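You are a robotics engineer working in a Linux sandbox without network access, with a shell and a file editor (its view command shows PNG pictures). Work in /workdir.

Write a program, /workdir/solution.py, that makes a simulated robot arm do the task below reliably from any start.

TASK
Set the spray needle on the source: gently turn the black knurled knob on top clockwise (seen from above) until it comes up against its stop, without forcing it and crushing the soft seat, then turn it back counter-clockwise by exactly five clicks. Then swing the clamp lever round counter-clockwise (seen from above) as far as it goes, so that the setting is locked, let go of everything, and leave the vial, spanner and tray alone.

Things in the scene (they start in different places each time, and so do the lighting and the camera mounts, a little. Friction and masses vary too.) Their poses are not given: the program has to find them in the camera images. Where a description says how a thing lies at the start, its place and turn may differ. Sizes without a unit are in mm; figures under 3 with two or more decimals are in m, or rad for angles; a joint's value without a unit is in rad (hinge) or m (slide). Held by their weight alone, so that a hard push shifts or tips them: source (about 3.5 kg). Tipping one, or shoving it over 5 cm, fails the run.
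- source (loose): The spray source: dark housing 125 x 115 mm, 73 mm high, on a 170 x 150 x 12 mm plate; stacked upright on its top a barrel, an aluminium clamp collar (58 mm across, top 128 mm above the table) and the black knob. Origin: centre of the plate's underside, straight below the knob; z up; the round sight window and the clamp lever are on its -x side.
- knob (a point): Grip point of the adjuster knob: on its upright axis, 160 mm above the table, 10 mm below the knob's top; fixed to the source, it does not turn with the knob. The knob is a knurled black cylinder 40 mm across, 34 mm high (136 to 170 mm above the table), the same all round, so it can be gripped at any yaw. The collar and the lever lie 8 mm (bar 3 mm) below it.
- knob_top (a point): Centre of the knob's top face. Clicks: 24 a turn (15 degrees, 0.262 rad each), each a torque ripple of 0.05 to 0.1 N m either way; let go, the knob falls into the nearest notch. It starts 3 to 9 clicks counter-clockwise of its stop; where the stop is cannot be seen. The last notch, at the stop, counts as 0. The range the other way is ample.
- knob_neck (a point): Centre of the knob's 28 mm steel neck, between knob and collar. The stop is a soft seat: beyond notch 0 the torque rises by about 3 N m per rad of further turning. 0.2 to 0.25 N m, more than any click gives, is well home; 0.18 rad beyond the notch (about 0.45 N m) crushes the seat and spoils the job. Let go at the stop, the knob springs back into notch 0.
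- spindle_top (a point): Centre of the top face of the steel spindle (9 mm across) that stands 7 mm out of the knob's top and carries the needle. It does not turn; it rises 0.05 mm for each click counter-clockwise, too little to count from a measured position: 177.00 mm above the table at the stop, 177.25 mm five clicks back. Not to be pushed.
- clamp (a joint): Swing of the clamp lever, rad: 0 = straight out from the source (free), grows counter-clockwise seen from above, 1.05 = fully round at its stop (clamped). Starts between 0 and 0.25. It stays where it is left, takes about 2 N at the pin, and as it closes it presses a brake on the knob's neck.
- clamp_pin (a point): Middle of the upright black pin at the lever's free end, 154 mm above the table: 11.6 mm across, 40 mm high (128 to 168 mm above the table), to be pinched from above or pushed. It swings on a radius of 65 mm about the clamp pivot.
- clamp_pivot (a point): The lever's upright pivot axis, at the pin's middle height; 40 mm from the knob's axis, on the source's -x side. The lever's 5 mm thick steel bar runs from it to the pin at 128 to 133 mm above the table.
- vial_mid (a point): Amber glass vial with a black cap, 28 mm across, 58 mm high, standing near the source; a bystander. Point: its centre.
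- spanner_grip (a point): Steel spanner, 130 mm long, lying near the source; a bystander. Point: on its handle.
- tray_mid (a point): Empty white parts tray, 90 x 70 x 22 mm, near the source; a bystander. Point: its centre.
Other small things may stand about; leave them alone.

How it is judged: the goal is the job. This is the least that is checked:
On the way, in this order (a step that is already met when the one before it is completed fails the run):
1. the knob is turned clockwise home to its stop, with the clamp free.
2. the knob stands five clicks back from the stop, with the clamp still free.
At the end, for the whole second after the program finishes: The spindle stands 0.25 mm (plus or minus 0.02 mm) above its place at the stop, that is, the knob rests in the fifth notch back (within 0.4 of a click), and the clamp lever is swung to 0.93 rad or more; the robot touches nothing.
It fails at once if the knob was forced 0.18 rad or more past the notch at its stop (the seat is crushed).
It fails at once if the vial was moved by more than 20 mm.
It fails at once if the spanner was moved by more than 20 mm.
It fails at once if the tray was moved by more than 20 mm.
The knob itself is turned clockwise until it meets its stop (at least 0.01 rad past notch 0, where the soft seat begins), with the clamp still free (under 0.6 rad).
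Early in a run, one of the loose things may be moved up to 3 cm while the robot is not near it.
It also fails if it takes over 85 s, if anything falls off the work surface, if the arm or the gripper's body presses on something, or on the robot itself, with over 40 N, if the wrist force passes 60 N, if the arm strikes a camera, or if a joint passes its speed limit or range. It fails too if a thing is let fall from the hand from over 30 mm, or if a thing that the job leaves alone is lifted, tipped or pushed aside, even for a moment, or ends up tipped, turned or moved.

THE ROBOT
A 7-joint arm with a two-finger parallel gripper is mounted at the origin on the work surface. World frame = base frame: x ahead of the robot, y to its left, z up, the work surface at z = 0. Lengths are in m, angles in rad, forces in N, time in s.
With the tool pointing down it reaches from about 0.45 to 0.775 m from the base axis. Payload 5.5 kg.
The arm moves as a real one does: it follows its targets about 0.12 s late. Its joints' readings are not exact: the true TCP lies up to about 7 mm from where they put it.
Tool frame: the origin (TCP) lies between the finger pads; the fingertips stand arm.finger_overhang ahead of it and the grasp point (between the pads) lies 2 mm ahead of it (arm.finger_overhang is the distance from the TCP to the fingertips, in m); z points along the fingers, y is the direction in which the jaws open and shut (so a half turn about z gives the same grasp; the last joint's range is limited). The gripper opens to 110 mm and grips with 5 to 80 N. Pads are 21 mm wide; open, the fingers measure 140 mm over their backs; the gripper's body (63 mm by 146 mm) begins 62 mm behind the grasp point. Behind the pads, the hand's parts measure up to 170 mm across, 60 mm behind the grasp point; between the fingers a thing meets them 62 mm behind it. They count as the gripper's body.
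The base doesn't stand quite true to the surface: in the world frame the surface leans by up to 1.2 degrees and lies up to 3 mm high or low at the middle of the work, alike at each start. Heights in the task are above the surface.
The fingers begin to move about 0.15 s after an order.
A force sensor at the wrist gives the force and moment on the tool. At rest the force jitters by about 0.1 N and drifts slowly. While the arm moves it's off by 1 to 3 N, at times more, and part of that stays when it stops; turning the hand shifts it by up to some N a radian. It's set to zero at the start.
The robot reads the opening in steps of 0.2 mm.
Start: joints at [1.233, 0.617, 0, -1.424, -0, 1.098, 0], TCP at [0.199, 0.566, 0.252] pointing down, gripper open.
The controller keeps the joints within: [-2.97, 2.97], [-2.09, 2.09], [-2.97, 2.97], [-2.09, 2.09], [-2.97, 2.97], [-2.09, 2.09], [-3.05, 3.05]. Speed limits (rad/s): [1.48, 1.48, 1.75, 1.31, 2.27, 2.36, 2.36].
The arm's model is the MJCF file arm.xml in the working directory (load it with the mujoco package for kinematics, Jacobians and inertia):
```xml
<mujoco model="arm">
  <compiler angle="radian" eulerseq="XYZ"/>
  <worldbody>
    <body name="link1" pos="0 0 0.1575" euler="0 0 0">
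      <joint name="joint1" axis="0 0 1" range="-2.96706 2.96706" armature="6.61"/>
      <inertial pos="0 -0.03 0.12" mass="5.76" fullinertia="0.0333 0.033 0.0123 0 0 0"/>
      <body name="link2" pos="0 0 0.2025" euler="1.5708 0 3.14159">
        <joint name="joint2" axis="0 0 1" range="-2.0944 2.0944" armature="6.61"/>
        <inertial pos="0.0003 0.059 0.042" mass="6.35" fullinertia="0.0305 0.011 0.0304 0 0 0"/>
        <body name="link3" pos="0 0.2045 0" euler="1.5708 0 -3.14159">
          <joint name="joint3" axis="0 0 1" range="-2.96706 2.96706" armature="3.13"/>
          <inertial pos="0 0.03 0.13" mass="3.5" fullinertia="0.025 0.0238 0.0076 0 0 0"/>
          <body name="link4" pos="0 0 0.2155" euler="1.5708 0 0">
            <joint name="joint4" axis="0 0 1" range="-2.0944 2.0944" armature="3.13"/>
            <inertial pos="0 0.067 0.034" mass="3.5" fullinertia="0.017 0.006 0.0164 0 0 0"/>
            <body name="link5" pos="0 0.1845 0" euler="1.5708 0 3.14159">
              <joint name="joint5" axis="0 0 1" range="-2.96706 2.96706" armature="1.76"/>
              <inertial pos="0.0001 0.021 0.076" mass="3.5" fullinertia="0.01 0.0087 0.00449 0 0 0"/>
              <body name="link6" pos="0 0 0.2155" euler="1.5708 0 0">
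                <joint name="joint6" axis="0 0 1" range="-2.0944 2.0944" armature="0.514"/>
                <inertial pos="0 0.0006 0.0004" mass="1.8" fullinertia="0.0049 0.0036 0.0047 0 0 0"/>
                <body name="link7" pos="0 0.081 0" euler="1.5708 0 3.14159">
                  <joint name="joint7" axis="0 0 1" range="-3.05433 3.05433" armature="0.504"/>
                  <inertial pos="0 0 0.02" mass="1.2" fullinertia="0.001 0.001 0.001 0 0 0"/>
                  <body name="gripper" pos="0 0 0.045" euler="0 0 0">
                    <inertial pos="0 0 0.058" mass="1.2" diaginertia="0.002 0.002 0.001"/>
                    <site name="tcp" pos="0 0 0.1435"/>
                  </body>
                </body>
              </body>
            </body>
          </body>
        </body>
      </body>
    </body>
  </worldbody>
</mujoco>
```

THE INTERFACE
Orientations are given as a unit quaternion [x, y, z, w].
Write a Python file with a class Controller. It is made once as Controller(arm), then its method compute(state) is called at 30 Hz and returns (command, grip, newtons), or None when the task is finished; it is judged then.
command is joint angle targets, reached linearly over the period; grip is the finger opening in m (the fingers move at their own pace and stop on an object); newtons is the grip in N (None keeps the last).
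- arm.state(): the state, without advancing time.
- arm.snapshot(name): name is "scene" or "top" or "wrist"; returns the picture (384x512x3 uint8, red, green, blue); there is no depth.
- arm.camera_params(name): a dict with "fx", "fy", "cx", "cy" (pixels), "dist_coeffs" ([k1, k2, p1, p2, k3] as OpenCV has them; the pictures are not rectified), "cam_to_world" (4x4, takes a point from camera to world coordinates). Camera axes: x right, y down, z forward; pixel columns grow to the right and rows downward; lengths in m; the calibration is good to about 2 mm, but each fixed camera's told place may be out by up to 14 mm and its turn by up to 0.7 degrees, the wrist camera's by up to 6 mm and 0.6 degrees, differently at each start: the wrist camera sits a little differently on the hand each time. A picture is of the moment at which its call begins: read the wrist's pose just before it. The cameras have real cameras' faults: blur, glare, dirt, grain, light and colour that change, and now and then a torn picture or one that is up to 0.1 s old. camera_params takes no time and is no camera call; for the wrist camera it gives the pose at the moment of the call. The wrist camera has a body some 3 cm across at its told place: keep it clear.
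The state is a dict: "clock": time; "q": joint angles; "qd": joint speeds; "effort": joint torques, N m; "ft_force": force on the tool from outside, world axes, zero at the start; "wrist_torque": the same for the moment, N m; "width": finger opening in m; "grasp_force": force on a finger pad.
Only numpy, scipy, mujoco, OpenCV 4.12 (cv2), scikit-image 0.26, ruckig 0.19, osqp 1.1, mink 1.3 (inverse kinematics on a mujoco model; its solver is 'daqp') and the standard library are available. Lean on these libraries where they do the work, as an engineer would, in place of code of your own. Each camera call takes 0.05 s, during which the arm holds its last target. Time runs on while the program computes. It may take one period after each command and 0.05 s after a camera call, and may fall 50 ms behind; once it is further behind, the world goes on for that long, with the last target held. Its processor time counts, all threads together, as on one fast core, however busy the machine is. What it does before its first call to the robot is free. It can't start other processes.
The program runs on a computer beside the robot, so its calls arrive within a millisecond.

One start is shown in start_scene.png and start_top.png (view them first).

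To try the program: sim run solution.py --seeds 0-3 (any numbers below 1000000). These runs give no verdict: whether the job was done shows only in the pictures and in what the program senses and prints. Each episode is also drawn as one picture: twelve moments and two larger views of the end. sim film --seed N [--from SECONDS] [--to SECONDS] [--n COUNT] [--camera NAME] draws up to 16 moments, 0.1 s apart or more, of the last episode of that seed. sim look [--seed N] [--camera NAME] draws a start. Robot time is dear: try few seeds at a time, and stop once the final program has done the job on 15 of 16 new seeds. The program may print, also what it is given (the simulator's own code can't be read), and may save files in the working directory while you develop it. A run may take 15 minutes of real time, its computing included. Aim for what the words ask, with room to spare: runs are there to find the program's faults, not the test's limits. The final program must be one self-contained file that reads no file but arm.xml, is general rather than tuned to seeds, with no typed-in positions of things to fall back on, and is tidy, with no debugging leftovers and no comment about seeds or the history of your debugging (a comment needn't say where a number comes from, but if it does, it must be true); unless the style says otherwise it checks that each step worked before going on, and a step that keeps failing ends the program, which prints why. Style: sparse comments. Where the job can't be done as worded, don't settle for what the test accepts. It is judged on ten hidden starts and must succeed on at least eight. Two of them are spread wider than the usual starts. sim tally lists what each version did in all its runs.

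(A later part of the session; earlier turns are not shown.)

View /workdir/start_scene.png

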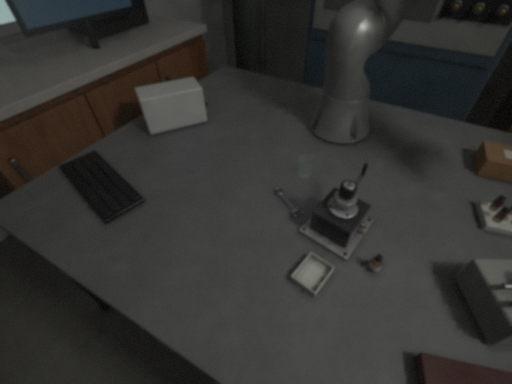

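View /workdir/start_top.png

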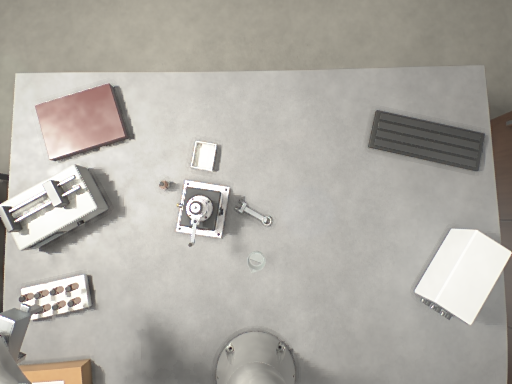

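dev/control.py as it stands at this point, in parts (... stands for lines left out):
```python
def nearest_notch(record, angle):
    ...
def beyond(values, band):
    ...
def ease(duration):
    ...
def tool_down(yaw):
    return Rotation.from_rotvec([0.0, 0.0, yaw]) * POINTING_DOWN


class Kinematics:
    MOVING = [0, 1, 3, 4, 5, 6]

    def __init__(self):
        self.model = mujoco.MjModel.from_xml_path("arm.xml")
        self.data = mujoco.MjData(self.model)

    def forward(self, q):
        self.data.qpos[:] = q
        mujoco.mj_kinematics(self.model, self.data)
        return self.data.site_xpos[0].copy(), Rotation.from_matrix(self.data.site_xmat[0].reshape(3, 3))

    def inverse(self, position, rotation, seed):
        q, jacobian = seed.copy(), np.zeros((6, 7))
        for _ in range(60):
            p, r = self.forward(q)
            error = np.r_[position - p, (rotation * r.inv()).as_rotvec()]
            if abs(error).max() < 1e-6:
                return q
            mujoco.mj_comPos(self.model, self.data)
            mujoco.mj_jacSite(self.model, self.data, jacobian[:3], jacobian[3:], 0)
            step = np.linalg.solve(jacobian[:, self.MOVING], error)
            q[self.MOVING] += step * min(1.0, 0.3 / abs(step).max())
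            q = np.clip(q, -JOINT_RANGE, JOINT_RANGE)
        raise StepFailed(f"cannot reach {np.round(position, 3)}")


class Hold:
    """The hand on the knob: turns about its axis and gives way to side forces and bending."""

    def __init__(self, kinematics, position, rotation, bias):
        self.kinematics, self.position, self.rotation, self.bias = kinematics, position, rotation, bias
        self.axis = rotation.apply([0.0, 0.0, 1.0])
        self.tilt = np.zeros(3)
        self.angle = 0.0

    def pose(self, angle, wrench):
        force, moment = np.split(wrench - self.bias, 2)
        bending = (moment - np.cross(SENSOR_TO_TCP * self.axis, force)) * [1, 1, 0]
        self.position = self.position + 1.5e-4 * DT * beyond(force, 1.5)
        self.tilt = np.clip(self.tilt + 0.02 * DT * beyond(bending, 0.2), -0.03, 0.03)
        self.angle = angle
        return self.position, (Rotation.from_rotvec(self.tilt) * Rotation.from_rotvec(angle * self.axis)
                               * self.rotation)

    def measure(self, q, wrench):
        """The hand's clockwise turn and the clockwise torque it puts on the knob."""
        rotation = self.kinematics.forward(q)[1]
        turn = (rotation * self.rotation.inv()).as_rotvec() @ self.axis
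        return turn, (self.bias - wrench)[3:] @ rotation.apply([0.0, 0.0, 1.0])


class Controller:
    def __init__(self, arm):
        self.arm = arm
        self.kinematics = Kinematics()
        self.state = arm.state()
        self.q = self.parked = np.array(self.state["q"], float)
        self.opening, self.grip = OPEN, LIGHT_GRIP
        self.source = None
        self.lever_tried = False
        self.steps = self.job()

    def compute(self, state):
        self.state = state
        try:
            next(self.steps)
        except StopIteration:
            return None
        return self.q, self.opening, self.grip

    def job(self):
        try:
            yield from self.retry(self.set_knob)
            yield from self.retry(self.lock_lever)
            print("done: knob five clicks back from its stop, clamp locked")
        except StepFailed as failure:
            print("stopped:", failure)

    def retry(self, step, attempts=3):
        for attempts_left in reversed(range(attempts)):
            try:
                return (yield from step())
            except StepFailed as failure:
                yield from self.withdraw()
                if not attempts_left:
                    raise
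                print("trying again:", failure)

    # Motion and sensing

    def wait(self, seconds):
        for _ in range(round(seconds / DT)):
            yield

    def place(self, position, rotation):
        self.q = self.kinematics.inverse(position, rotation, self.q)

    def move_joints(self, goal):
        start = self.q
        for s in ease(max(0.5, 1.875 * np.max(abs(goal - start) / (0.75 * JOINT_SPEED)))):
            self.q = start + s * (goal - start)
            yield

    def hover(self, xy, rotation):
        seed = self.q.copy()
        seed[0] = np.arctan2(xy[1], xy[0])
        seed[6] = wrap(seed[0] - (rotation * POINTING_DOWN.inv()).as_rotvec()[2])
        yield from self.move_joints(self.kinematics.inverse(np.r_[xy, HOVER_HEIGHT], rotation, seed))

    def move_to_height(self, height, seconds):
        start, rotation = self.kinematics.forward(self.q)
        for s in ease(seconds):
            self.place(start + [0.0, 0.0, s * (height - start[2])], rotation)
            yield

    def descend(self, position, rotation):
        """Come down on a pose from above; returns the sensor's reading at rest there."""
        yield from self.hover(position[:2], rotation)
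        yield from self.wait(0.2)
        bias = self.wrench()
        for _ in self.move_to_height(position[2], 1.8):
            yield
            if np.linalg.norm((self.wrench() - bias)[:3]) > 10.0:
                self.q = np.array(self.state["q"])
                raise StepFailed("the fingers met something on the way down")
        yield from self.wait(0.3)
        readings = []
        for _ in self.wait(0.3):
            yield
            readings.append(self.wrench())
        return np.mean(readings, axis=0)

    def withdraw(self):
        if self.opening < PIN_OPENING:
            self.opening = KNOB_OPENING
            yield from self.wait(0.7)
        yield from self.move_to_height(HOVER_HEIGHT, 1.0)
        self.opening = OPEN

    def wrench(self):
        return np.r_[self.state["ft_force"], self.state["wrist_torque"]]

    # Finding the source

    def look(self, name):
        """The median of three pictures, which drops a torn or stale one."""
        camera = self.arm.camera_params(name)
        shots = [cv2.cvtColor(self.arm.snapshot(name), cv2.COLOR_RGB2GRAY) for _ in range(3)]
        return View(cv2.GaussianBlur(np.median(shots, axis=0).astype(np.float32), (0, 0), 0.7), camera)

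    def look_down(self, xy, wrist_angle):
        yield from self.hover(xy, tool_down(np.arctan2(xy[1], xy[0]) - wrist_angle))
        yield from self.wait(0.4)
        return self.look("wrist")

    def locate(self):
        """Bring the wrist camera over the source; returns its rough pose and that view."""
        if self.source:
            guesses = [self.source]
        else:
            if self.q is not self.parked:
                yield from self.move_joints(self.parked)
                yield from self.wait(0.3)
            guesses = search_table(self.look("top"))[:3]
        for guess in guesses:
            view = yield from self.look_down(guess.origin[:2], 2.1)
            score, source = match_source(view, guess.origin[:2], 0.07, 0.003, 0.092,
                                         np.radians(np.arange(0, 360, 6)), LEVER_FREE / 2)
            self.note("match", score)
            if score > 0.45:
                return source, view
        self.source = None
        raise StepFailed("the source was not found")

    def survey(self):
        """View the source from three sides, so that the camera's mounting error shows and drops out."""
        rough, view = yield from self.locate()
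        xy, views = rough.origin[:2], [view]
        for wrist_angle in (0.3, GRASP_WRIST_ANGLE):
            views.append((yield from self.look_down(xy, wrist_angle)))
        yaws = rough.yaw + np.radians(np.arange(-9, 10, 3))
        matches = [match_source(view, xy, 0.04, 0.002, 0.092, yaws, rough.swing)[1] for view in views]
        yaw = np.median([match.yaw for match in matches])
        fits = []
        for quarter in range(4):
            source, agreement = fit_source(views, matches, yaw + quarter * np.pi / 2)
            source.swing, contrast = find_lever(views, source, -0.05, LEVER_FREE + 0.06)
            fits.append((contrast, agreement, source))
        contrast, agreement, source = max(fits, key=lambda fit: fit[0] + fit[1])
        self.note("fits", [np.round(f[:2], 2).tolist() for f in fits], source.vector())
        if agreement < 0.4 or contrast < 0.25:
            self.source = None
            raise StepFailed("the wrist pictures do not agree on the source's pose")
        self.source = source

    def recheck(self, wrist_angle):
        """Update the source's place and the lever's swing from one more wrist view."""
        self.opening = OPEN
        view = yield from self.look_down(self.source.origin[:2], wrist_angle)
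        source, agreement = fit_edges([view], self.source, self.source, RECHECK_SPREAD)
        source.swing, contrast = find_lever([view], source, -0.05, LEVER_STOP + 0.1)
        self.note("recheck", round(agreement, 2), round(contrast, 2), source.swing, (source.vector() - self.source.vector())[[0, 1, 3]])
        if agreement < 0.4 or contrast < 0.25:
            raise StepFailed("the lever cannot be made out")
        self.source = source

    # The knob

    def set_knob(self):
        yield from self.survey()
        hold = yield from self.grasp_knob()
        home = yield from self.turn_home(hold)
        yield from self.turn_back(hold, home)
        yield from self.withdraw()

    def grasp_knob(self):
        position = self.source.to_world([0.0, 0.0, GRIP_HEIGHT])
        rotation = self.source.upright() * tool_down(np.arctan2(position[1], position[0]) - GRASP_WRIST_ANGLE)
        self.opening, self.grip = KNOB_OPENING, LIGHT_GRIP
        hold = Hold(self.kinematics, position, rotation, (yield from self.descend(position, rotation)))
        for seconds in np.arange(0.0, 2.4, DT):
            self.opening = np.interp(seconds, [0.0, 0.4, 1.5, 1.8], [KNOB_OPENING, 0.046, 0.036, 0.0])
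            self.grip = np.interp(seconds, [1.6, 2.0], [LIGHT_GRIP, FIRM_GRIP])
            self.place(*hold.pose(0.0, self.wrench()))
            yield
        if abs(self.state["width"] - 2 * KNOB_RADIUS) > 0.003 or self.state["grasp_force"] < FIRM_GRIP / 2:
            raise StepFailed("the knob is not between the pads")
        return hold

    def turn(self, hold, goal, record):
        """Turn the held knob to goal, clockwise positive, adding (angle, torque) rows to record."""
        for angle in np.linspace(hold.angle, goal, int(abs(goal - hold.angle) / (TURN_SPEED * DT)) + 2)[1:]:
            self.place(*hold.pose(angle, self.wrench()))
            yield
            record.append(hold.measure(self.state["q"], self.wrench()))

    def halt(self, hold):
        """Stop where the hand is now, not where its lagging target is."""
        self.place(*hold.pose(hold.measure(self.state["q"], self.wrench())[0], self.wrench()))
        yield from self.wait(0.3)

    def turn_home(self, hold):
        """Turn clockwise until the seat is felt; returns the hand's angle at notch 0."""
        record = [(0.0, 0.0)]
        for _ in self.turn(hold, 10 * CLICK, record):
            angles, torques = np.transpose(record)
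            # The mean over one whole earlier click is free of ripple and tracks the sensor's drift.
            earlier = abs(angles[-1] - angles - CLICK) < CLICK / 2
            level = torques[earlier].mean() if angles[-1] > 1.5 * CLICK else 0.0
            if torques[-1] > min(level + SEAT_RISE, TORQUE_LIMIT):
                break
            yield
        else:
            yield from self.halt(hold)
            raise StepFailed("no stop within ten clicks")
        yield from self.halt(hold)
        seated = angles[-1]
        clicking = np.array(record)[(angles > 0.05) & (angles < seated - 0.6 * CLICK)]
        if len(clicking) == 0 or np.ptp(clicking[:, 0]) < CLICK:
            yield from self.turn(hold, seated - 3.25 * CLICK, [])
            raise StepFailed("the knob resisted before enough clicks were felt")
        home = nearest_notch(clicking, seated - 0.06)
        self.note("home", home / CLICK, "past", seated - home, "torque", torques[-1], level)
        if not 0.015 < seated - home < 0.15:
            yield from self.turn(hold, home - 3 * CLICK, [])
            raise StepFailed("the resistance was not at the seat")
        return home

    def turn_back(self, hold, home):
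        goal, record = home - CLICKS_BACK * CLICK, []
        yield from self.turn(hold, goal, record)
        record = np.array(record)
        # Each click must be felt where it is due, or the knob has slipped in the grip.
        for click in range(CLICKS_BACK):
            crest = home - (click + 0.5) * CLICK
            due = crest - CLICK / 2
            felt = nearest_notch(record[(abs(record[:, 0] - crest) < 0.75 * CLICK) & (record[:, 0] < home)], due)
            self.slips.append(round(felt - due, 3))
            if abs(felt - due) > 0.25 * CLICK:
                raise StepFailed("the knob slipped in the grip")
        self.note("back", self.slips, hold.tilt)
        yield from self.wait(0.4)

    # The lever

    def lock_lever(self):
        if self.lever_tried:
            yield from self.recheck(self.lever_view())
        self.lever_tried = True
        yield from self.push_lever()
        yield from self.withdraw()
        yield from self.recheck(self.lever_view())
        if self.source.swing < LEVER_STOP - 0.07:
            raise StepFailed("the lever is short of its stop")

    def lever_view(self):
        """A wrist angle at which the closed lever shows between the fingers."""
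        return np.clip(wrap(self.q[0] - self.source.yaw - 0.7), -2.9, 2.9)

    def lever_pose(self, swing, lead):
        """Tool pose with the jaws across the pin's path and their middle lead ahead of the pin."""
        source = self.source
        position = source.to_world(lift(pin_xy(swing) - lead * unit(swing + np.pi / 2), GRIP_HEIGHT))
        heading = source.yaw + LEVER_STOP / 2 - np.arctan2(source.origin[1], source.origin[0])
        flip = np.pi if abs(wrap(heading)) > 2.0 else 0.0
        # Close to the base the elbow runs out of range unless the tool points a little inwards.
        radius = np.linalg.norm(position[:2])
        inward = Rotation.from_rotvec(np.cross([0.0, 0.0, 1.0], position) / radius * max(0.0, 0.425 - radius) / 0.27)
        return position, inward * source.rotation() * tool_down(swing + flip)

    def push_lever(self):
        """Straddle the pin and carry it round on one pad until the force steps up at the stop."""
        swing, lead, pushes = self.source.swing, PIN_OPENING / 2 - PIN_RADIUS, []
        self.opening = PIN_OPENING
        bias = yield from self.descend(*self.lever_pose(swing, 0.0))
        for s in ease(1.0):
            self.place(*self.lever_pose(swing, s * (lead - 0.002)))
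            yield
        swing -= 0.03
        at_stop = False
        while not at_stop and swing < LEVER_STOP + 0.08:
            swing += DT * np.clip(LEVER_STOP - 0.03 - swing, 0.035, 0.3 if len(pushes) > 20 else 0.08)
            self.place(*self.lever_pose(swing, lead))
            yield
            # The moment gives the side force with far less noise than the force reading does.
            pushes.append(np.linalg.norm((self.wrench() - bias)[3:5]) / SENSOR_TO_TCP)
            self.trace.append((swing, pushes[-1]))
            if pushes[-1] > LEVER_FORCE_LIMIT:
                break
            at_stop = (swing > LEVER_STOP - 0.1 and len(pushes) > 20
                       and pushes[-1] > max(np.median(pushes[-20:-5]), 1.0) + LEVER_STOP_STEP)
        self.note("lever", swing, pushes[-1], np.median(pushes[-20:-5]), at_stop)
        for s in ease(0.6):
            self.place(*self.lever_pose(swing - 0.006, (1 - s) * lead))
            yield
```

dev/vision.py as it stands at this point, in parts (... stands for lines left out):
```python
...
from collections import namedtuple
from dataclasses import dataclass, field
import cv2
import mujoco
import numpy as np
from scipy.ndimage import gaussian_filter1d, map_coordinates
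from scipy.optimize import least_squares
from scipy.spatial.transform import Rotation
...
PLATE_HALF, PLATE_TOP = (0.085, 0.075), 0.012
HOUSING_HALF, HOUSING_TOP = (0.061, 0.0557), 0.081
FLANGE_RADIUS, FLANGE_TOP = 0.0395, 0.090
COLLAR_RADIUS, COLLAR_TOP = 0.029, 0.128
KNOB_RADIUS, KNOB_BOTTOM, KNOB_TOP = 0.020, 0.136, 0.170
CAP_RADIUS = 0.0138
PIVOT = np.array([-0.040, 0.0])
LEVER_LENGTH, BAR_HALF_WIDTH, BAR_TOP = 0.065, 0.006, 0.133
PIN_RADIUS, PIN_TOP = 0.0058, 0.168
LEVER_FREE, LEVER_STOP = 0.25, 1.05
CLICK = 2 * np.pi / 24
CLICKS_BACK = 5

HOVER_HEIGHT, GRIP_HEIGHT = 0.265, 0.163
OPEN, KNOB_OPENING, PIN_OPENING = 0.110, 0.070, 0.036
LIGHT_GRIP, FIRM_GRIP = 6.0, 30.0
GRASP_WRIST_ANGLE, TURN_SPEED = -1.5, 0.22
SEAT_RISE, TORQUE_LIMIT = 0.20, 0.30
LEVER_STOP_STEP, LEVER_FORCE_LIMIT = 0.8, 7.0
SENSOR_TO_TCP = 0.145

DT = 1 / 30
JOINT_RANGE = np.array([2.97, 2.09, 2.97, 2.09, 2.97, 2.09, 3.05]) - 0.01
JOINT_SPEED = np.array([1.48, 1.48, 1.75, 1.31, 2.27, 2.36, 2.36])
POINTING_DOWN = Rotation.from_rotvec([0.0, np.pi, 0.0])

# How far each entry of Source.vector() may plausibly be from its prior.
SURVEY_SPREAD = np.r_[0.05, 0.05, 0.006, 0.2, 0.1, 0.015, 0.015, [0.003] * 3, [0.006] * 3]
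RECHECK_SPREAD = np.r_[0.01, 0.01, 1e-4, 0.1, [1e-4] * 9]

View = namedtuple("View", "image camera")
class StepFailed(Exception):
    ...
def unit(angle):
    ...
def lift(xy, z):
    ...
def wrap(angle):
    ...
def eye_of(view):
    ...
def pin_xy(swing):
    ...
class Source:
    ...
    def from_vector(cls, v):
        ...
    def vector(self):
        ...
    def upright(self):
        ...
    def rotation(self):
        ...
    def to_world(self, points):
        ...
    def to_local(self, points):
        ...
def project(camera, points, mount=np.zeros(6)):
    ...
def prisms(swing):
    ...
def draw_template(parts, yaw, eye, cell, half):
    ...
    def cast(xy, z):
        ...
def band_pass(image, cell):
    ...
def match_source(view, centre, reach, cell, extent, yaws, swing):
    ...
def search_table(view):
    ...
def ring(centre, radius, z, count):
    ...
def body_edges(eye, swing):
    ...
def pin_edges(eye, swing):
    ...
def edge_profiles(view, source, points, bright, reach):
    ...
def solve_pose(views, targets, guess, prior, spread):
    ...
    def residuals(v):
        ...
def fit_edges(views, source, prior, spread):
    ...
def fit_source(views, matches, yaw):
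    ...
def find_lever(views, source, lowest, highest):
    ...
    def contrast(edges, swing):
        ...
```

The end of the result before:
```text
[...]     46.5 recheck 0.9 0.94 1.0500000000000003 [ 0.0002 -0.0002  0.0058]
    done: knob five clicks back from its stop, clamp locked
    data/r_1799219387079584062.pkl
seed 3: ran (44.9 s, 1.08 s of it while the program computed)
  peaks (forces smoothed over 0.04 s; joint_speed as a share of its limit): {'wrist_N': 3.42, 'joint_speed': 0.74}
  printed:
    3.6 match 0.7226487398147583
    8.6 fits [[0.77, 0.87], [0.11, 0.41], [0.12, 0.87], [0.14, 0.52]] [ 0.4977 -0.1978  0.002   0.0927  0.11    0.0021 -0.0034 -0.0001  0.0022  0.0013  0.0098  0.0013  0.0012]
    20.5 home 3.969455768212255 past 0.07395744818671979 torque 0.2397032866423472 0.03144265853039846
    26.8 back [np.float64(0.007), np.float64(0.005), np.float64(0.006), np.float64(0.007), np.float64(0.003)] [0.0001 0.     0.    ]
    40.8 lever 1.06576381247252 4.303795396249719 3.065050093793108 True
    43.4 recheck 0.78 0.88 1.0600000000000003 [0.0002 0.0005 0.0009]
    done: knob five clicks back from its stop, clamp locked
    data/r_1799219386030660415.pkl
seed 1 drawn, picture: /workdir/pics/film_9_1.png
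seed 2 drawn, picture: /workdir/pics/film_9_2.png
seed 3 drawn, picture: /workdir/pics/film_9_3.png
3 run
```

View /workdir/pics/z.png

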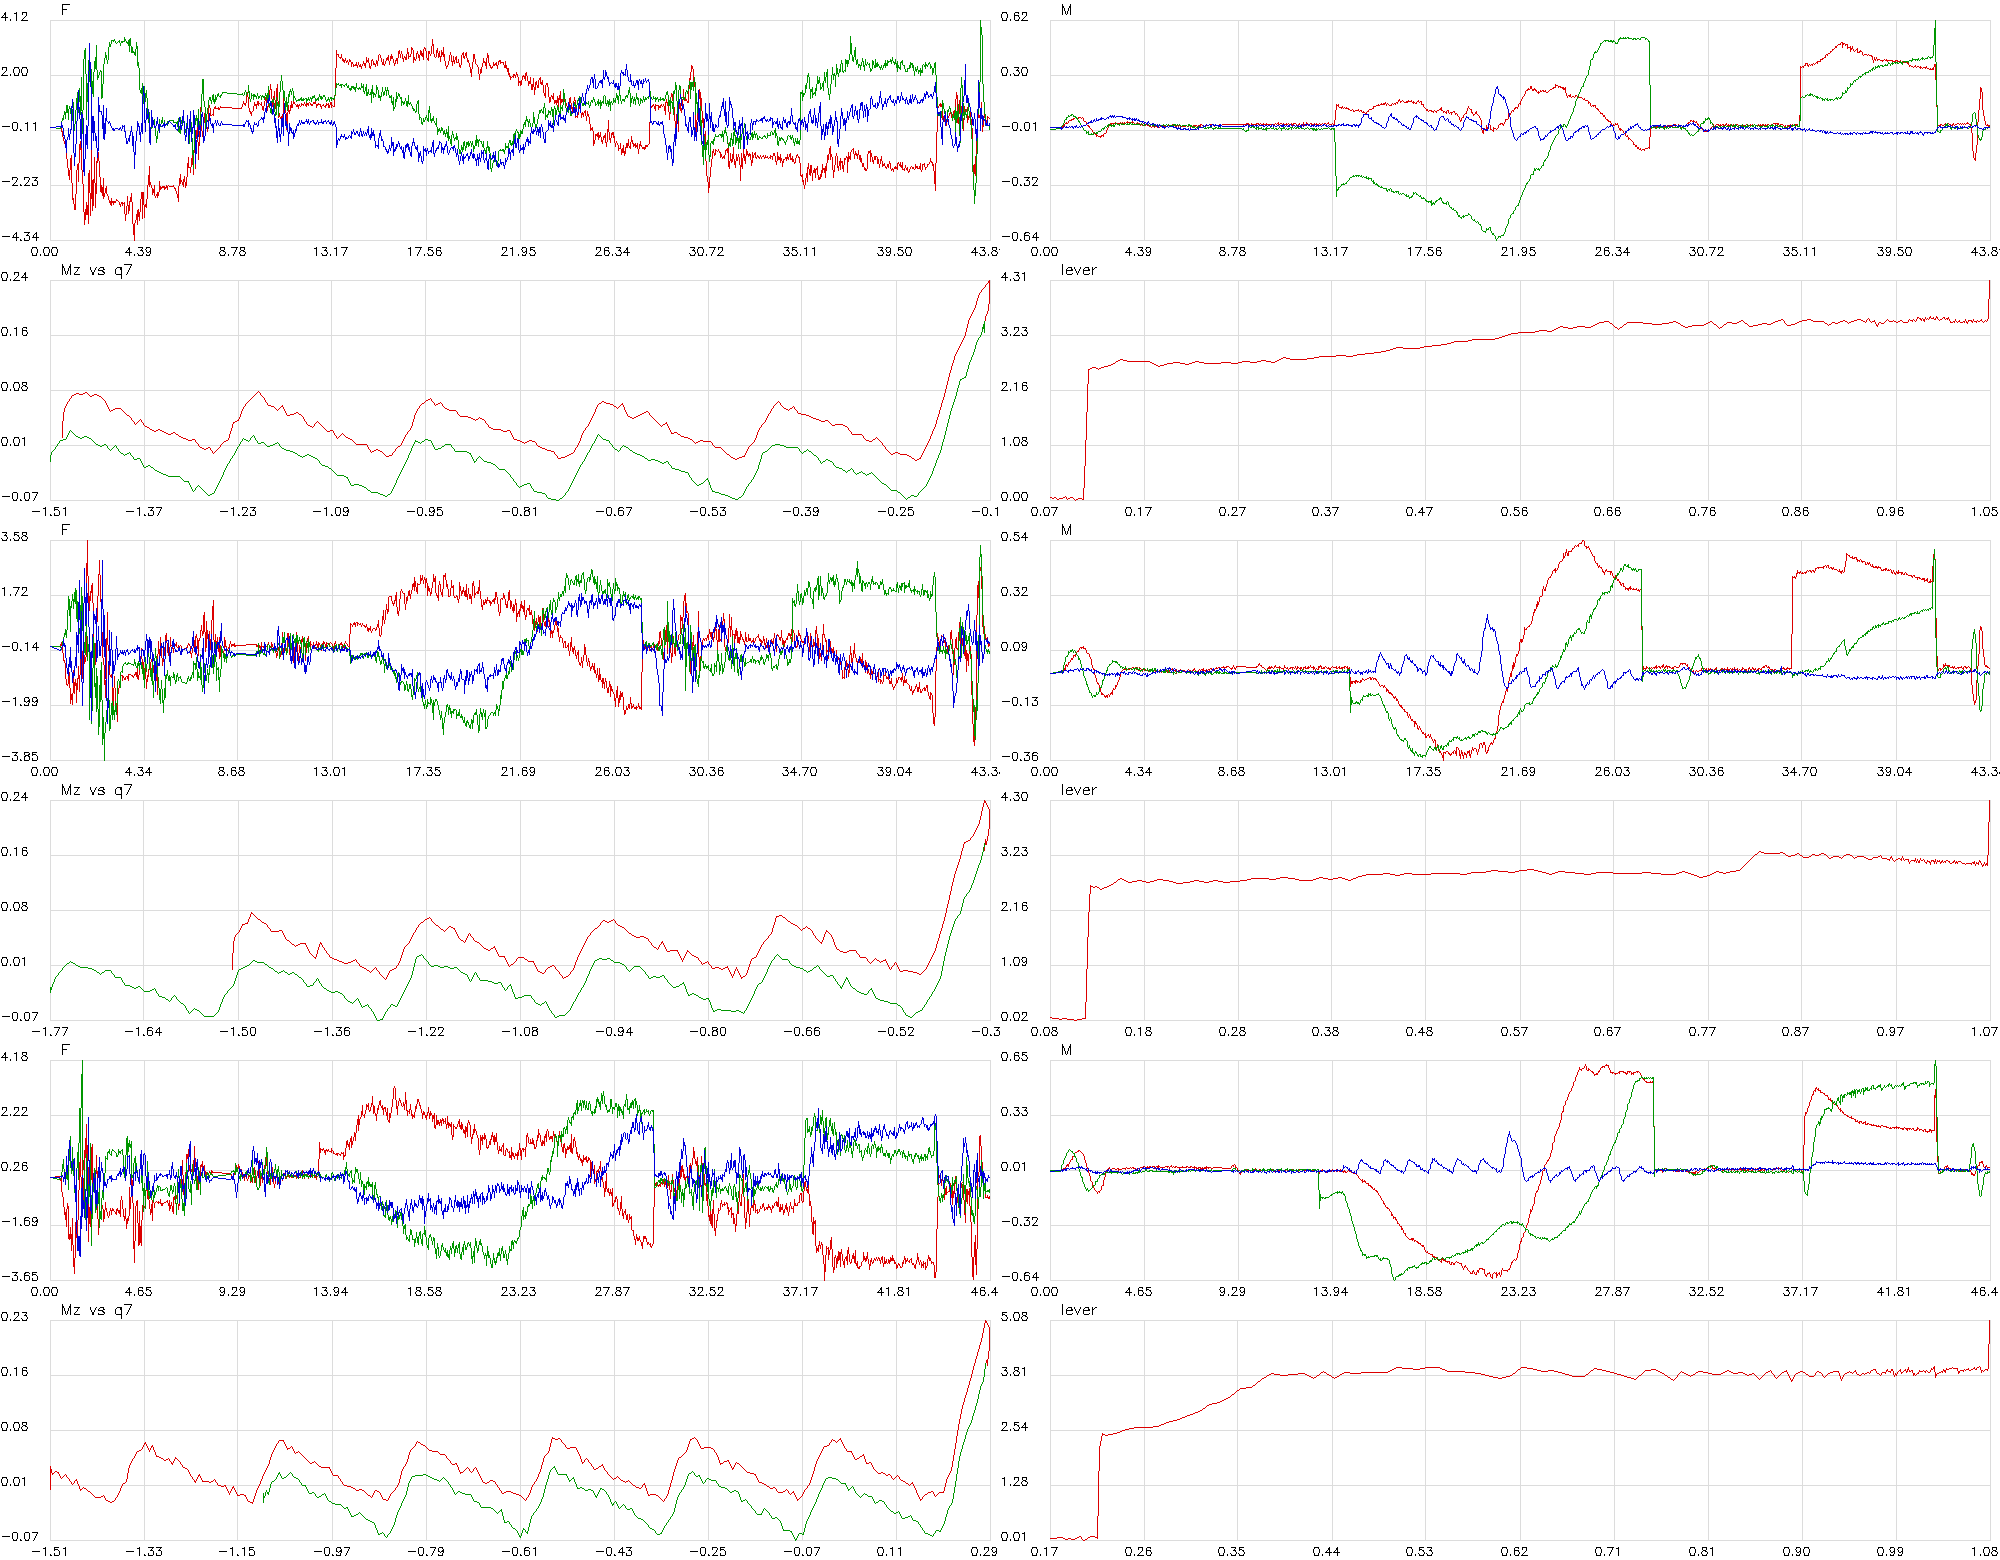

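```bash
cd /workdir; python - <<'E'
import re
c=open('dev/control.py').read()
c=c[:c.index('    # The lever')]+'''    # The lever

    def lock_lever(self):
        if self.lever_touched:
            yield from self.look_at_lever()
        if self.source.swing < LEVER_LOCKED:
            self.lever_touched = True
            yield from self.push_lever()
            yield from self.withdraw()
            yield from self.look_at_lever()
        if self.source.swing < LEVER_LOCKED:
            raise StepFailed("the lever is short of its stop")

    def look_at_lever(self):
        """Update the source's place and the lever's swing from a view with the pin between the fingers."""
        before = self.source
        wrist_angle = wrap(np.arctan2(before.origin[1], before.origin[0]) - before.yaw - 0.7)
        view = yield from self.look_down(before.origin[:2], np.clip(wrist_angle, -2.9, 2.9))
        source, agreement = fit_edges([view], before, before, RECHECK_SPREAD)
        source.swing, contrast = find_lever([view], source, -0.05, LEVER_STOP + 0.1)
        if agreement < MIN_AGREEMENT or contrast < MIN_PIN_CONTRAST:
            raise StepFailed("the lever cannot be made out")
        shift = 1000 * np.linalg.norm(source.origin - before.origin)
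        print(f"lever seen at {source.swing:.2f} rad; source shifted {shift:.1f} mm")
        self.source = source

    def lever_pose(self, swing, lead, outward=0.0):
        """Tool pose with the jaws across the pin's path and their middle lead ahead of the pin."""
        source = self.source
        xy = pin_xy(swing) - lead * unit(swing + np.pi / 2) - outward * unit(swing)
        position = source.to_world(lift(xy, GRIP_HEIGHT))
        heading = source.yaw + LEVER_STOP / 2 - np.arctan2(source.origin[1], source.origin[0])
        flip = np.pi if abs(wrap(heading)) > 2.0 else 0.0
        # Close to the base the elbow runs out of range unless the tool points a little inwards.
        radius = np.linalg.norm(position[:2])
        tilt = max(0.0, NEAREST_UPRIGHT - radius) / WRIST_TO_TCP
        inward = Rotation.from_rotvec(tilt * np.cross([0.0, 0.0, 1.0], position) / radius)
        return position, inward * source.rotation() * tool_down(swing + flip)

    def push_lever(self):
        """Straddle the pin and carry it round on one pad until the force steps up at the stop."""
        swing, lead = self.source.swing, PIN_OPENING / 2 - PIN_RADIUS
        self.opening = PIN_OPENING
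        bias = yield from self.descend(*self.lever_pose(swing, 0.0))
        for s in ease(0.8):
            self.place(*self.lever_pose(swing - 0.05 * s, lead * s))
            yield
        swing, outward, pushes = swing - 0.05, 0.0, []
        while swing < LEVER_STOP + 0.08:
            top_speed = 0.3 if len(pushes) > 30 else 0.08
            swing += DT * np.clip(LEVER_STOP - 0.02 - swing, 0.035, top_speed)
            self.place(*self.lever_pose(swing, lead, outward))
            yield
            # The moment gives the side force with far less noise than the force reading does.
            force = np.cross([0.0, 0.0, 1.0], (self.wrench() - bias)[3:])[:2] / SENSOR_TO_TCP
            heading = self.source.yaw + swing
            outward = np.clip(outward - 3e-4 * DT * (force @ unit(heading)), -0.004, 0.004)
            pushes.append(force @ unit(heading + np.pi / 2))
            if np.linalg.norm(force) > LEVER_FORCE_LIMIT:
                print(f"lever blocked at {swing:.2f} rad")
                break
            if swing > LEVER_STOP - 0.1 and len(pushes) > 20:
                sliding = np.median(pushes[-20:-5])
                if sliding > 0.5 and pushes[-1] > sliding + LEVER_STOP_STEP:
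                    print(f"lever stop felt at {swing:.2f} rad, {sliding:.1f} N rising to {pushes[-1]:.1f} N")
                    break
        for s in ease(0.6):
            self.place(*self.lever_pose(swing - 0.006, (1 - s) * lead, outward))
            yield
'''
a=c.index('    def recheck'); b=c.index('    # The knob\n')
c=c[:a]+c[b:]
c=c.replace('lever_tried','lever_touched')
c=c.replace('''        self.note("home", home / CLICK, "past", seated - home, "torque", torques[-1], level)\n''','')
c=c.replace('''        return home
''','''        print(f"seat felt after {home / CLICK:.1f} clicks, {seated - home:.3f} rad past notch 0, "
              f"{torques[-1]:.2f} N m")
        return home
''')
c=c.replace('''        self.note("back", self.slips, hold.tilt)\n''','''        print(f"{CLICKS_BACK} clicks felt back, the last {felt - due:+.3f} rad from where it was due")\n''')
c=re.sub(r' *self\.(note|slips)[^\n]*\n','',c)
c=c.replace('agreement < 0.4 or contrast < 0.25','agreement < MIN_AGREEMENT or contrast < MIN_PIN_CONTRAST').replace('score > 0.45','score > MIN_MATCH')
c=c.replace('if self.q is not self.parked:','if not np.allclose(self.q, self.parked):')
c=c.replace('''        self.source = source

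    # The knob''','''        print(f"source at {source.origin.round(3)}, lever at {source.swing:.2f} rad, {agreement:.0%} of edges matched")
        self.source = source

    # The knob''')
s=open('dev/vision.py').read()
s=s.replace('LEVER_FREE, LEVER_STOP = 0.25, 1.05','LEVER_FREE, LEVER_LOCKED, LEVER_STOP = 0.25, 0.99, 1.05').replace('SENSOR_TO_TCP = 0.145\n','MIN_MATCH, MIN_AGREEMENT, MIN_PIN_CONTRAST = 0.42, 0.4, 0.25\n').replace('POINTING_DOWN =','SENSOR_TO_TCP, WRIST_TO_TCP, NEAREST_UPRIGHT = 0.145, 0.27, 0.425\nPOINTING_DOWN =')
open('solution.py','w').write(s+c)
E
cat > dev/t5.py <<'E'
import sys;sys.path.insert(0,'.')
from solution import *
import pickle,glob
rng=np.random.default_rng(0)
def deg(im,k):
    if k==1: im=np.clip(im*170/np.median(im)*1.4+20,0,255)
    if k==2: im=im*.4+cv2.GaussianBlur(rng.normal(0,12,im.shape),(0,0),.7)
    if k==3: im=cv2.GaussianBlur(im,(0,0),2.)
    return im.astype(np.float32)
for fn in sorted(glob.glob('data/r_*'))[-4:]:
  log,V,_,notes=pickle.load(open(fn,'rb'))
  ref=Source.from_vector([n for n in notes if n[1][0]=='fits'][0][1][-1])
  for k in range(4):
    vs=[View(deg(im,k),c) for n,im,c in V[1:4]]
    sc,rough=match_source(vs[0],ref.origin[:2]+[.03,-.03],.07,.003,.092,np.radians(np.arange(0,360,6)),.125)
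    bad=match_source(vs[0],ref.origin[:2]+[.05,-.17],.07,.003,.092,np.radians(np.arange(0,360,6)),.125)[0]
    ms=[match_source(v,rough.origin[:2],.04,.002,.092,rough.yaw+np.radians(np.arange(-9,10,3)),.125)[1] for v in vs]
    F=[]
    for q in range(4):
        s,a=fit_source(vs,ms,np.median([m.yaw for m in ms])+q*np.pi/2); s.swing,c=find_lever(vs,s,-.05,.31); F.append((c,a,s))
    c,a,s=max(F,key=lambda f:f[0]+f[1])
    print(k,round(sc,2),round(bad,2),round(float(c),2),round(a,2),((s.to_world([0,0,.16])-ref.to_world([0,0,.16]))*1000).round(1),round(wrap(s.yaw-ref.yaw),3),round(s.swing-ref.swing,2))
# reach and joint speed of the lever path over a wide spread of source poses
class A:
    def state(s): return dict(q=[1.233,.617,0,-1.424,0,1.098,0])
nb=0
for r in (.45,.48,.52,.65,.76,.78):
  for az in (-.6,0,.6):
    for yaw in (-1.5,-.9,0,.9,1.5,3):
      C=Controller(A()); C.source=Source(np.r_[r*unit(az),0],yaw,0.)
      try:
        for w in (2.1,.3,-1.5): list(C.hover(C.source.origin[:2],tool_down(az-w)))
        list(C.move_to_height(.163,1.8)); list(C.move_to_height(.265,1))
        p,R=C.lever_pose(0,0); list(C.hover(p[:2],R)); list(C.move_to_height(p[2],1.8))
        for sw in np.arange(-.05,1.13,.01): C.place(*C.lever_pose(sw,.012))
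        list(C.move_to_height(.265,1))
      except StepFailed as e: print(r,az,yaw,e)
E
python dev/t5.py
```

```text
0 0.54 0.29 0.83 0.67 [-0.  0.  0.] 0.0 0.0
1 0.51 0.28 1.11 0.48 [ 0.1 -0.5 -0.3] -0.002 -0.01
2 0.53 0.24 0.74 0.54 [ 0.1  0.2 -0.9] 0.005 0.0
3 0.56 0.3 1.0 0.56 [ 0.1 -0.1 -2.1] -0.002 0.0
0 0.54 0.29 0.71 0.63 [ 0.   0.  -0.1] 0.0 0.0
1 0.51 0.28 0.96 0.35 [ 0.3 -0.4 -0.3] -0.001 -0.02
2 0.53 0.28 0.81 0.58 [-0.1 -0.1 -0.5] -0.017 0.03
3 0.56 0.3 0.86 0.59 [ 0.  -0.  -0.6] -0.004 0.0
0 0.48 0.31 0.77 0.87 [ 0. -0.  0.] -0.0 0.0
1 0.53 0.31 0.82 0.83 [-0.   0.1 -0.1] 0.0 0.0
2 0.46 0.29 0.7 0.58 [-0.1 -0.1  0.6] -0.001 0.01
3 0.5 0.31 0.86 0.83 [-0.1 -0.  -0.2] -0.001 0.0
0 0.41 0.28 0.88 0.65 [0. 0. 0.] 0.0 0.0
1 0.51 0.26 1.01 0.51 [-0.  -0.1 -0.6] 0.006 -0.02
2 0.39 0.25 0.74 0.59 [-0.   0.  -0.6] -0.0 -0.01
3 0.42 0.29 1.01 0.62 [-0.  -0.  -0.2] 0.001 -0.01
0.76 -0.6 0.9 cannot reach [ 0.629 -0.521  0.163]
0.76 -0.6 1.5 cannot reach [ 0.62  -0.534  0.265]
0.76 -0.6 3 cannot reach [ 0.731 -0.444  0.265]
0.76 0 1.5 cannot reach [ 0.814 -0.074  0.163]
0.76 0 3 cannot reach [ 0.864 -0.015  0.265]
0.76 0.6 -1.5 cannot reach [0.62  0.534 0.265]
0.76 0.6 3 cannot reach [0.731 0.414 0.265]
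0.78 -0.6 0.9 cannot reach [ 0.615 -0.538  0.163]
0.78 -0.6 1.5 cannot reach [ 0.636 -0.545  0.265]
0.78 -0.6 3 cannot reach [ 0.748 -0.455  0.265]
0.78 0 1.5 cannot reach [ 0.811 -0.097  0.163]
0.78 0 3 cannot reach [ 0.884 -0.015  0.265]
0.78 0.6 -1.5 cannot reach [0.636 0.545 0.265]
0.78 0.6 3 cannot reach [0.748 0.426 0.265]
```

```bash
cd /workdir; sed -i 's/= 0.42, 0.4, 0.25/= 0.36, 0.3, 0.25/' solution.py; sim run solution.py --seeds 100-105
```

```text
seed 100: ran (50.18 s, 1.0 s of it while the program computed)
  peaks (forces smoothed over 0.04 s; joint_speed as a share of its limit): {'wrist_N': 4.18, 'joint_speed': 0.74}
  printed:
    source at [0.604 0.146 0.002], lever at 0.14 rad, 74% of edges matched
    seat felt after 8.7 clicks, 0.078 rad past notch 0, 0.25 N m
    5 clicks felt back, the last +0.004 rad from where it was due
    lever stop felt at 1.07 rad, 2.7 N rising to 4.0 N
    lever seen at 1.06 rad; source shifted 0.3 mm
    done: knob five clicks back from its stop, clamp locked
seed 101: ran (44.79 s, 1.04 s of it while the program computed)
  peaks (forces smoothed over 0.04 s; joint_speed as a share of its limit): {'wrist_N': 4.1, 'joint_speed': 0.74}
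  printed:
    source at [ 0.578 -0.041  0.003], lever at 0.24 rad, 76% of edges matched
    seat felt after 5.0 clicks, 0.083 rad past notch 0, 0.25 N m
    5 clicks felt back, the last +0.004 rad from where it was due
    lever stop felt at 1.06 rad, 2.9 N rising to 4.1 N
    lever seen at 1.06 rad; source shifted 0.3 mm
    done: knob five clicks back from its stop, clamp locked
seed 102: ran (47.97 s, 1.02 s of it while the program computed)
  peaks (forces smoothed over 0.04 s; joint_speed as a share of its limit): {'wrist_N': 3.53, 'joint_speed': 0.74}
  printed:
    source at [ 0.607  0.124 -0.004], lever at 0.12 rad, 80% of edges matched
    seat felt after 7.0 clicks, 0.081 rad past notch 0, 0.24 N m
    5 clicks felt back, the last +0.004 rad from where it was due
    lever stop felt at 1.06 rad, 3.0 N rising to 3.9 N
    lever seen at 1.05 rad; source shifted 0.5 mm
    done: knob five clicks back from its stop, clamp locked
seed 103: ran (49.23 s, 1.05 s of it while the program computed)
  peaks (forces smoothed over 0.04 s; joint_speed as a share of its limit): {'wrist_N': 4.55, 'joint_speed': 0.74}
  printed:
    source at [ 0.601 -0.155  0.001], lever at 0.03 rad, 84% of edges matched
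    seat felt after 8.0 clicks, 0.081 rad past notch 0, 0.28 N m
    5 clicks felt back, the last +0.005 rad from where it was due
    lever stop felt at 1.08 rad, 2.8 N rising to 3.7 N
    lever seen at 1.06 rad; source shifted 0.4 mm
    done: knob five clicks back from its stop, clamp locked
seed 104: ran (46.43 s, 0.98 s of it while the program computed)
  peaks (forces smoothed over 0.04 s; joint_speed as a share of its limit): {'wrist_N': 4.31, 'joint_speed': 0.74}
  printed:
    source at [0.621 0.072 0.003], lever at 0.19 rad, 69% of edges matched
    seat felt after 5.2 clicks, 0.081 rad past notch 0, 0.25 N m
    5 clicks felt back, the last +0.006 rad from where it was due
    lever stop felt at 1.07 rad, 3.1 N rising to 4.8 N
    lever seen at 1.04 rad; source shifted 0.2 mm
    done: knob five clicks back from its stop, clamp locked
seed 105: ran (46.43 s, 1.01 s of it while the program computed)
  peaks (forces smoothed over 0.04 s; joint_speed as a share of its limit): {'wrist_N': 4.27, 'joint_speed': 0.74}
  printed:
    source at [0.66  0.201 0.002], lever at 0.05 rad, 89% of edges matched
    seat felt after 5.4 clicks, 0.074 rad past notch 0, 0.29 N m
    5 clicks felt back, the last +0.005 rad from where it was due
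    lever stop felt at 1.05 rad, 2.8 N rising to 4.5 N
    lever seen at 1.05 rad; source shifted 0.4 mm
    done: knob five clicks back from its stop, clamp locked
seed 100 drawn, picture: /workdir/pics/film_15_100.png
seed 101 drawn, picture: /workdir/pics/film_15_101.png
seed 102 drawn, picture: /workdir/pics/film_15_102.png
seed 103 drawn, picture: /workdir/pics/film_15_103.png
seed 104 drawn, picture: /workdir/pics/film_15_104.png
seed 105 drawn, picture: /workdir/pics/film_15_105.png
6 run
```

```bash
cd /workdir; sim run solution.py --seeds 106-115 | grep -v -e drawn -e printed:
```

View /workdir/pics/film_15_105.png

```text
seed 106: ran (50.1 s, 0.98 s of it while the program computed)
  peaks (forces smoothed over 0.04 s; joint_speed as a share of its limit): {'wrist_N': 3.63, 'joint_speed': 0.74}
    source at [ 0.599 -0.235  0.003], lever at 0.03 rad, 83% of edges matched
    seat felt after 8.6 clicks, 0.080 rad past notch 0, 0.22 N m
    5 clicks felt back, the last +0.007 rad from where it was due
    lever stop felt at 1.07 rad, 3.2 N rising to 4.4 N
    lever seen at 1.06 rad; source shifted 0.3 mm
    done: knob five clicks back from its stop, clamp locked
seed 107: ran (46.26 s, 0.91 s of it while the program computed)
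  peaks (forces smoothed over 0.04 s; joint_speed as a share of its limit): {'wrist_N': 4.67, 'joint_speed': 0.74}
    source at [ 0.693 -0.058  0.001], lever at 0.01 rad, 83% of edges matched
    seat felt after 6.0 clicks, 0.071 rad past notch 0, 0.29 N m
    5 clicks felt back, the last -0.001 rad from where it was due
    lever stop felt at 1.06 rad, 3.0 N rising to 3.8 N
    lever seen at 1.06 rad; source shifted 0.3 mm
    done: knob five clicks back from its stop, clamp locked
seed 108: ran (45.84 s, 0.99 s of it while the program computed)
  peaks (forces smoothed over 0.04 s; joint_speed as a share of its limit): {'wrist_N': 4.39, 'joint_speed': 0.74}
    source at [ 0.692 -0.063  0.   ], lever at 0.02 rad, 78% of edges matched
    seat felt after 4.6 clicks, 0.071 rad past notch 0, 0.22 N m
    5 clicks felt back, the last +0.003 rad from where it was due
    lever stop felt at 1.06 rad, 3.2 N rising to 4.8 N
    lever seen at 1.06 rad; source shifted 0.3 mm
    done: knob five clicks back from its stop, clamp locked
seed 109: ran (48.24 s, 0.99 s of it while the program computed)
  peaks (forces smoothed over 0.04 s; joint_speed as a share of its limit): {'wrist_N': 4.16, 'joint_speed': 0.74}
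    source at [0.617 0.112 0.002], lever at 0.05 rad, 75% of edges matched
    seat felt after 6.6 clicks, 0.079 rad past notch 0, 0.26 N m
    5 clicks felt back, the last -0.001 rad from where it was due
    lever stop felt at 1.07 rad, 3.1 N rising to 4.1 N
    lever seen at 1.05 rad; source shifted 0.3 mm
    done: knob five clicks back from its stop, clamp locked
seed 110: ran (44.99 s, 1.01 s of it while the program computed)
  peaks (forces smoothed over 0.04 s; joint_speed as a share of its limit): {'wrist_N': 4.16, 'joint_speed': 0.74}
    source at [0.586 0.083 0.003], lever at 0.22 rad, 69% of edges matched
    seat felt after 4.6 clicks, 0.073 rad past notch 0, 0.27 N m
    5 clicks felt back, the last +0.004 rad from where it was due
    lever stop felt at 1.06 rad, 3.3 N rising to 4.8 N
    lever seen at 1.04 rad; source shifted 0.2 mm
    done: knob five clicks back from its stop, clamp locked
seed 111: ran (48.16 s, 1.01 s of it while the program computed)
  peaks (forces smoothed over 0.04 s; joint_speed as a share of its limit): {'wrist_N': 4.41, 'joint_speed': 0.74}
    source at [ 0.64  -0.109  0.002], lever at 0.01 rad, 79% of edges matched
    seat felt after 7.5 clicks, 0.078 rad past notch 0, 0.23 N m
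    5 clicks felt back, the last +0.005 rad from where it was due
    lever stop felt at 1.05 rad, 3.1 N rising to 4.7 N
    lever seen at 1.05 rad; source shifted 0.4 mm
    done: knob five clicks back from its stop, clamp locked
seed 112: ran (45.02 s, 1.0 s of it while the program computed)
  peaks (forces smoothed over 0.04 s; joint_speed as a share of its limit): {'wrist_N': 3.83, 'joint_speed': 0.74}
    source at [0.612 0.009 0.001], lever at 0.13 rad, 80% of edges matched
    seat felt after 3.7 clicks, 0.073 rad past notch 0, 0.23 N m
    5 clicks felt back, the last +0.007 rad from where it was due
    lever stop felt at 1.06 rad, 3.1 N rising to 4.1 N
    lever seen at 1.05 rad; source shifted 0.7 mm
    done: knob five clicks back from its stop, clamp locked
seed 113: ran (45.97 s, 1.02 s of it while the program computed)
  peaks (forces smoothed over 0.04 s; joint_speed as a share of its limit): {'wrist_N': 4.01, 'joint_speed': 0.74}
    source at [ 0.644 -0.02   0.002], lever at 0.24 rad, 83% of edges matched
    seat felt after 6.0 clicks, 0.090 rad past notch 0, 0.21 N m
    5 clicks felt back, the last +0.008 rad from where it was due
    lever stop felt at 1.07 rad, 3.0 N rising to 4.4 N
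    lever seen at 1.05 rad; source shifted 0.3 mm
    done: knob five clicks back from its stop, clamp locked
seed 114: ran (46.74 s, 0.99 s of it while the program computed)
  peaks (forces smoothed over 0.04 s; joint_speed as a share of its limit): {'wrist_N': 3.63, 'joint_speed': 0.74}
    source at [ 0.574 -0.108 -0.001], lever at 0.16 rad, 79% of edges matched
    seat felt after 6.6 clicks, 0.078 rad past notch 0, 0.20 N m
    5 clicks felt back, the last +0.006 rad from where it was due
    lever stop felt at 1.06 rad, 2.9 N rising to 4.5 N
    lever seen at 1.06 rad; source shifted 0.5 mm
    done: knob five clicks back from its stop, clamp locked
seed 115: ran (43.69 s, 0.97 s of it while the program computed)
  peaks (forces smoothed over 0.04 s; joint_speed as a share of its limit): {'wrist_N': 3.73, 'joint_speed': 0.74}
    source at [ 0.634 -0.036 -0.003], lever at 0.03 rad, 86% of edges matched
    seat felt after 3.0 clicks, 0.080 rad past notch 0, 0.24 N m
    5 clicks felt back, the last +0.006 rad from where it was due
    lever stop felt at 1.06 rad, 3.1 N rising to 4.0 N
    lever seen at 1.05 rad; source shifted 0.5 mm
    done: knob five clicks back from its stop, clamp locked
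10 run
```

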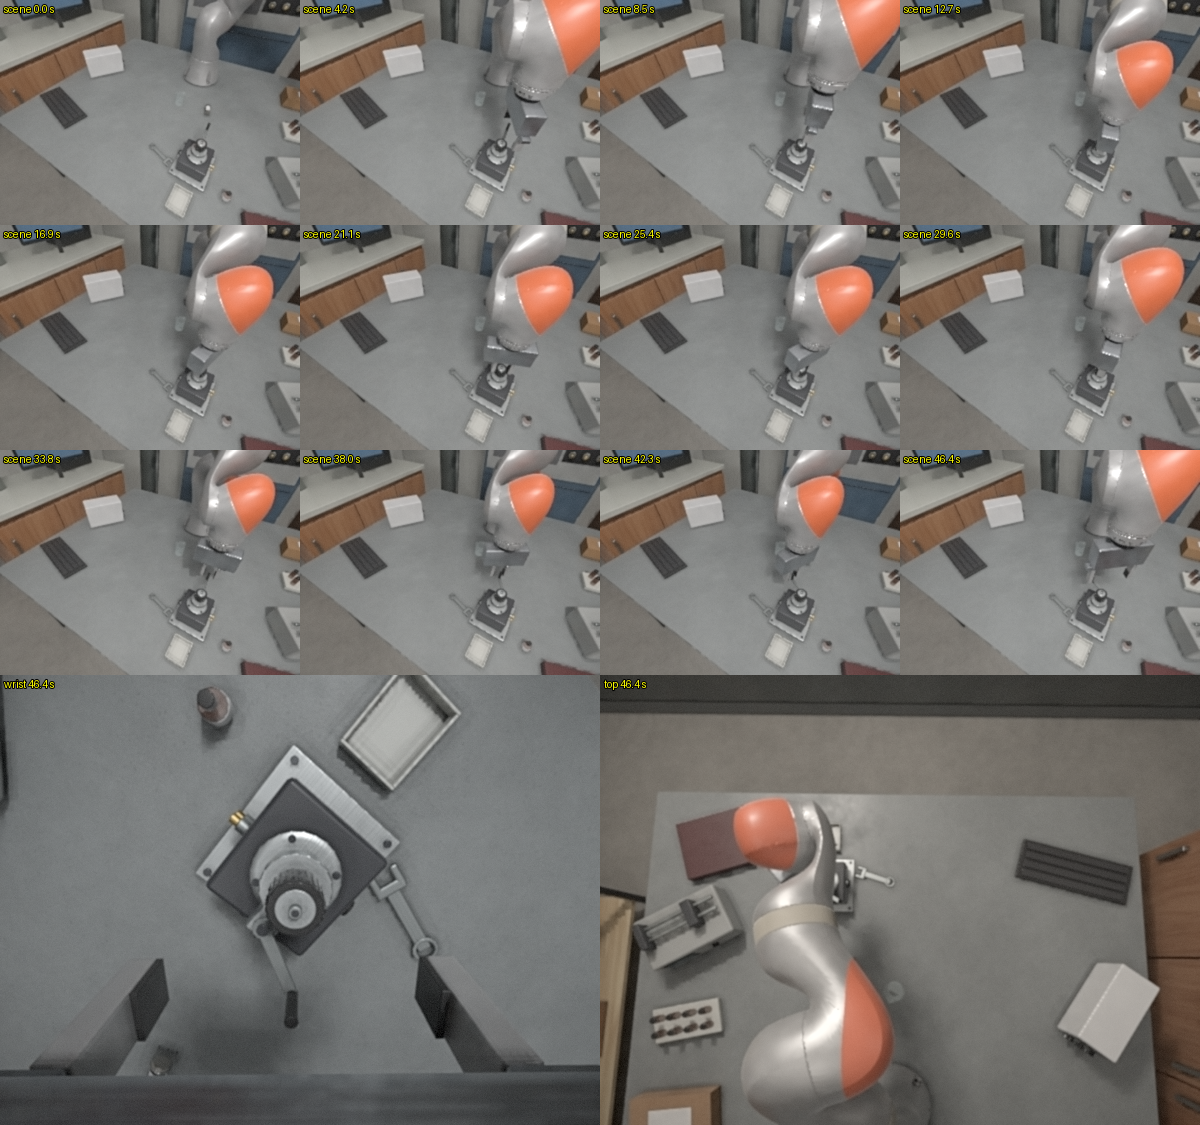

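```bash
cd /workdir; sim tally solution.py; grep -n -e 'note\|trace\|pickle\|seed\b\|open(' solution.py; awk 'length>120' solution.py; wc -l solution.py; sed -n 1,45p solution.py; python - <<'E'
import re
s=open('solution.py').read()
print([n for n in set(re.findall(r'\b[A-Z][A-Z_]{2,}\b',s))|set(re.findall(r'def (\w+)',s)) if len(re.findall(r'\b'+n+r'\b',s))<2])
E
```

```text
version 1, dev/p0.py: 1 runs, on seeds 0; peak wrist force 0 N, highest fall 0 mm, largest shift of a thing to be left alone 0 mm
version 2, dev/p1.py: 3 runs, on seeds 9-11; peak wrist force 3 N, highest fall 0 mm, largest shift of a thing to be left alone 1 mm
version 3, dev/try.py: 2 runs, on seeds 0-1; peak wrist force 6 N, highest fall 0 mm, largest shift of a thing to be left alone 0 mm
version 4, dev/try.py: 3 runs, on seeds 1-3; peak wrist force 4 N, highest fall 0 mm, largest shift of a thing to be left alone 0 mm
version 5, solution.py as it stands: 16 runs, on seeds 100-115; peak wrist force 5 N, highest fall 0 mm, largest shift of a thing to be left alone 0 mm
328:    def inverse(self, position, rotation, seed):
329:        q, jacobian = seed.copy(), np.zeros((6, 7))
421:        seed = self.q.copy()
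422:        seed[0] = np.arctan2(xy[1], xy[0])
423:        seed[6] = wrap(seed[0] - (rotation * POINTING_DOWN.inv()).as_rotvec()[2])
424:        yield from self.move_joints(self.kinematics.inverse(np.r_[xy, HOVER_HEIGHT], rotation, seed))
656 solution.py
"""Home the spray source's knob, back it off five clicks and lock the clamp lever."""
from collections import namedtuple
from dataclasses import dataclass, field

import cv2
import mujoco
import numpy as np
from scipy.ndimage import gaussian_filter1d, map_coordinates
from scipy.optimize import least_squares
from scipy.spatial.transform import Rotation

# The source, in its own frame; housing, flange and cap as their edges show in the pictures.
PLATE_HALF, PLATE_TOP = (0.085, 0.075), 0.012
HOUSING_HALF, HOUSING_TOP = (0.061, 0.0557), 0.081
FLANGE_RADIUS, FLANGE_TOP = 0.0395, 0.090
COLLAR_RADIUS, COLLAR_TOP = 0.029, 0.128
KNOB_RADIUS, KNOB_BOTTOM, KNOB_TOP = 0.020, 0.136, 0.170
CAP_RADIUS = 0.0138
PIVOT = np.array([-0.040, 0.0])
LEVER_LENGTH, BAR_HALF_WIDTH, BAR_TOP = 0.065, 0.006, 0.133
PIN_RADIUS, PIN_TOP = 0.0058, 0.168
LEVER_FREE, LEVER_LOCKED, LEVER_STOP = 0.25, 0.99, 1.05
CLICK = 2 * np.pi / 24
CLICKS_BACK = 5

HOVER_HEIGHT, GRIP_HEIGHT = 0.265, 0.163
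OPEN, KNOB_OPENING, PIN_OPENING = 0.110, 0.070, 0.036
LIGHT_GRIP, FIRM_GRIP = 6.0, 30.0
GRASP_WRIST_ANGLE, TURN_SPEED = -1.5, 0.22
SEAT_RISE, TORQUE_LIMIT = 0.20, 0.30
LEVER_STOP_STEP, LEVER_FORCE_LIMIT = 0.8, 7.0
MIN_MATCH, MIN_AGREEMENT, MIN_PIN_CONTRAST = 0.36, 0.3, 0.25

DT = 1 / 30
JOINT_RANGE = np.array([2.97, 2.09, 2.97, 2.09, 2.97, 2.09, 3.05]) - 0.01
JOINT_SPEED = np.array([1.48, 1.48, 1.75, 1.31, 2.27, 2.36, 2.36])
SENSOR_TO_TCP, WRIST_TO_TCP, NEAREST_UPRIGHT = 0.145, 0.27, 0.425
POINTING_DOWN = Rotation.from_rotvec([0.0, np.pi, 0.0])

# How far each entry of Source.vector() may plausibly be from its prior.
SURVEY_SPREAD = np.r_[0.05, 0.05, 0.006, 0.2, 0.1, 0.015, 0.015, [0.003] * 3, [0.006] * 3]
RECHECK_SPREAD = np.r_[0.01, 0.01, 1e-4, 0.1, [1e-4] * 9]

View = namedtuple("View", "image camera")

['BORDER_REPLICATE', 'compute', 'INTER_AREA', 'INTER_LINEAR']
```

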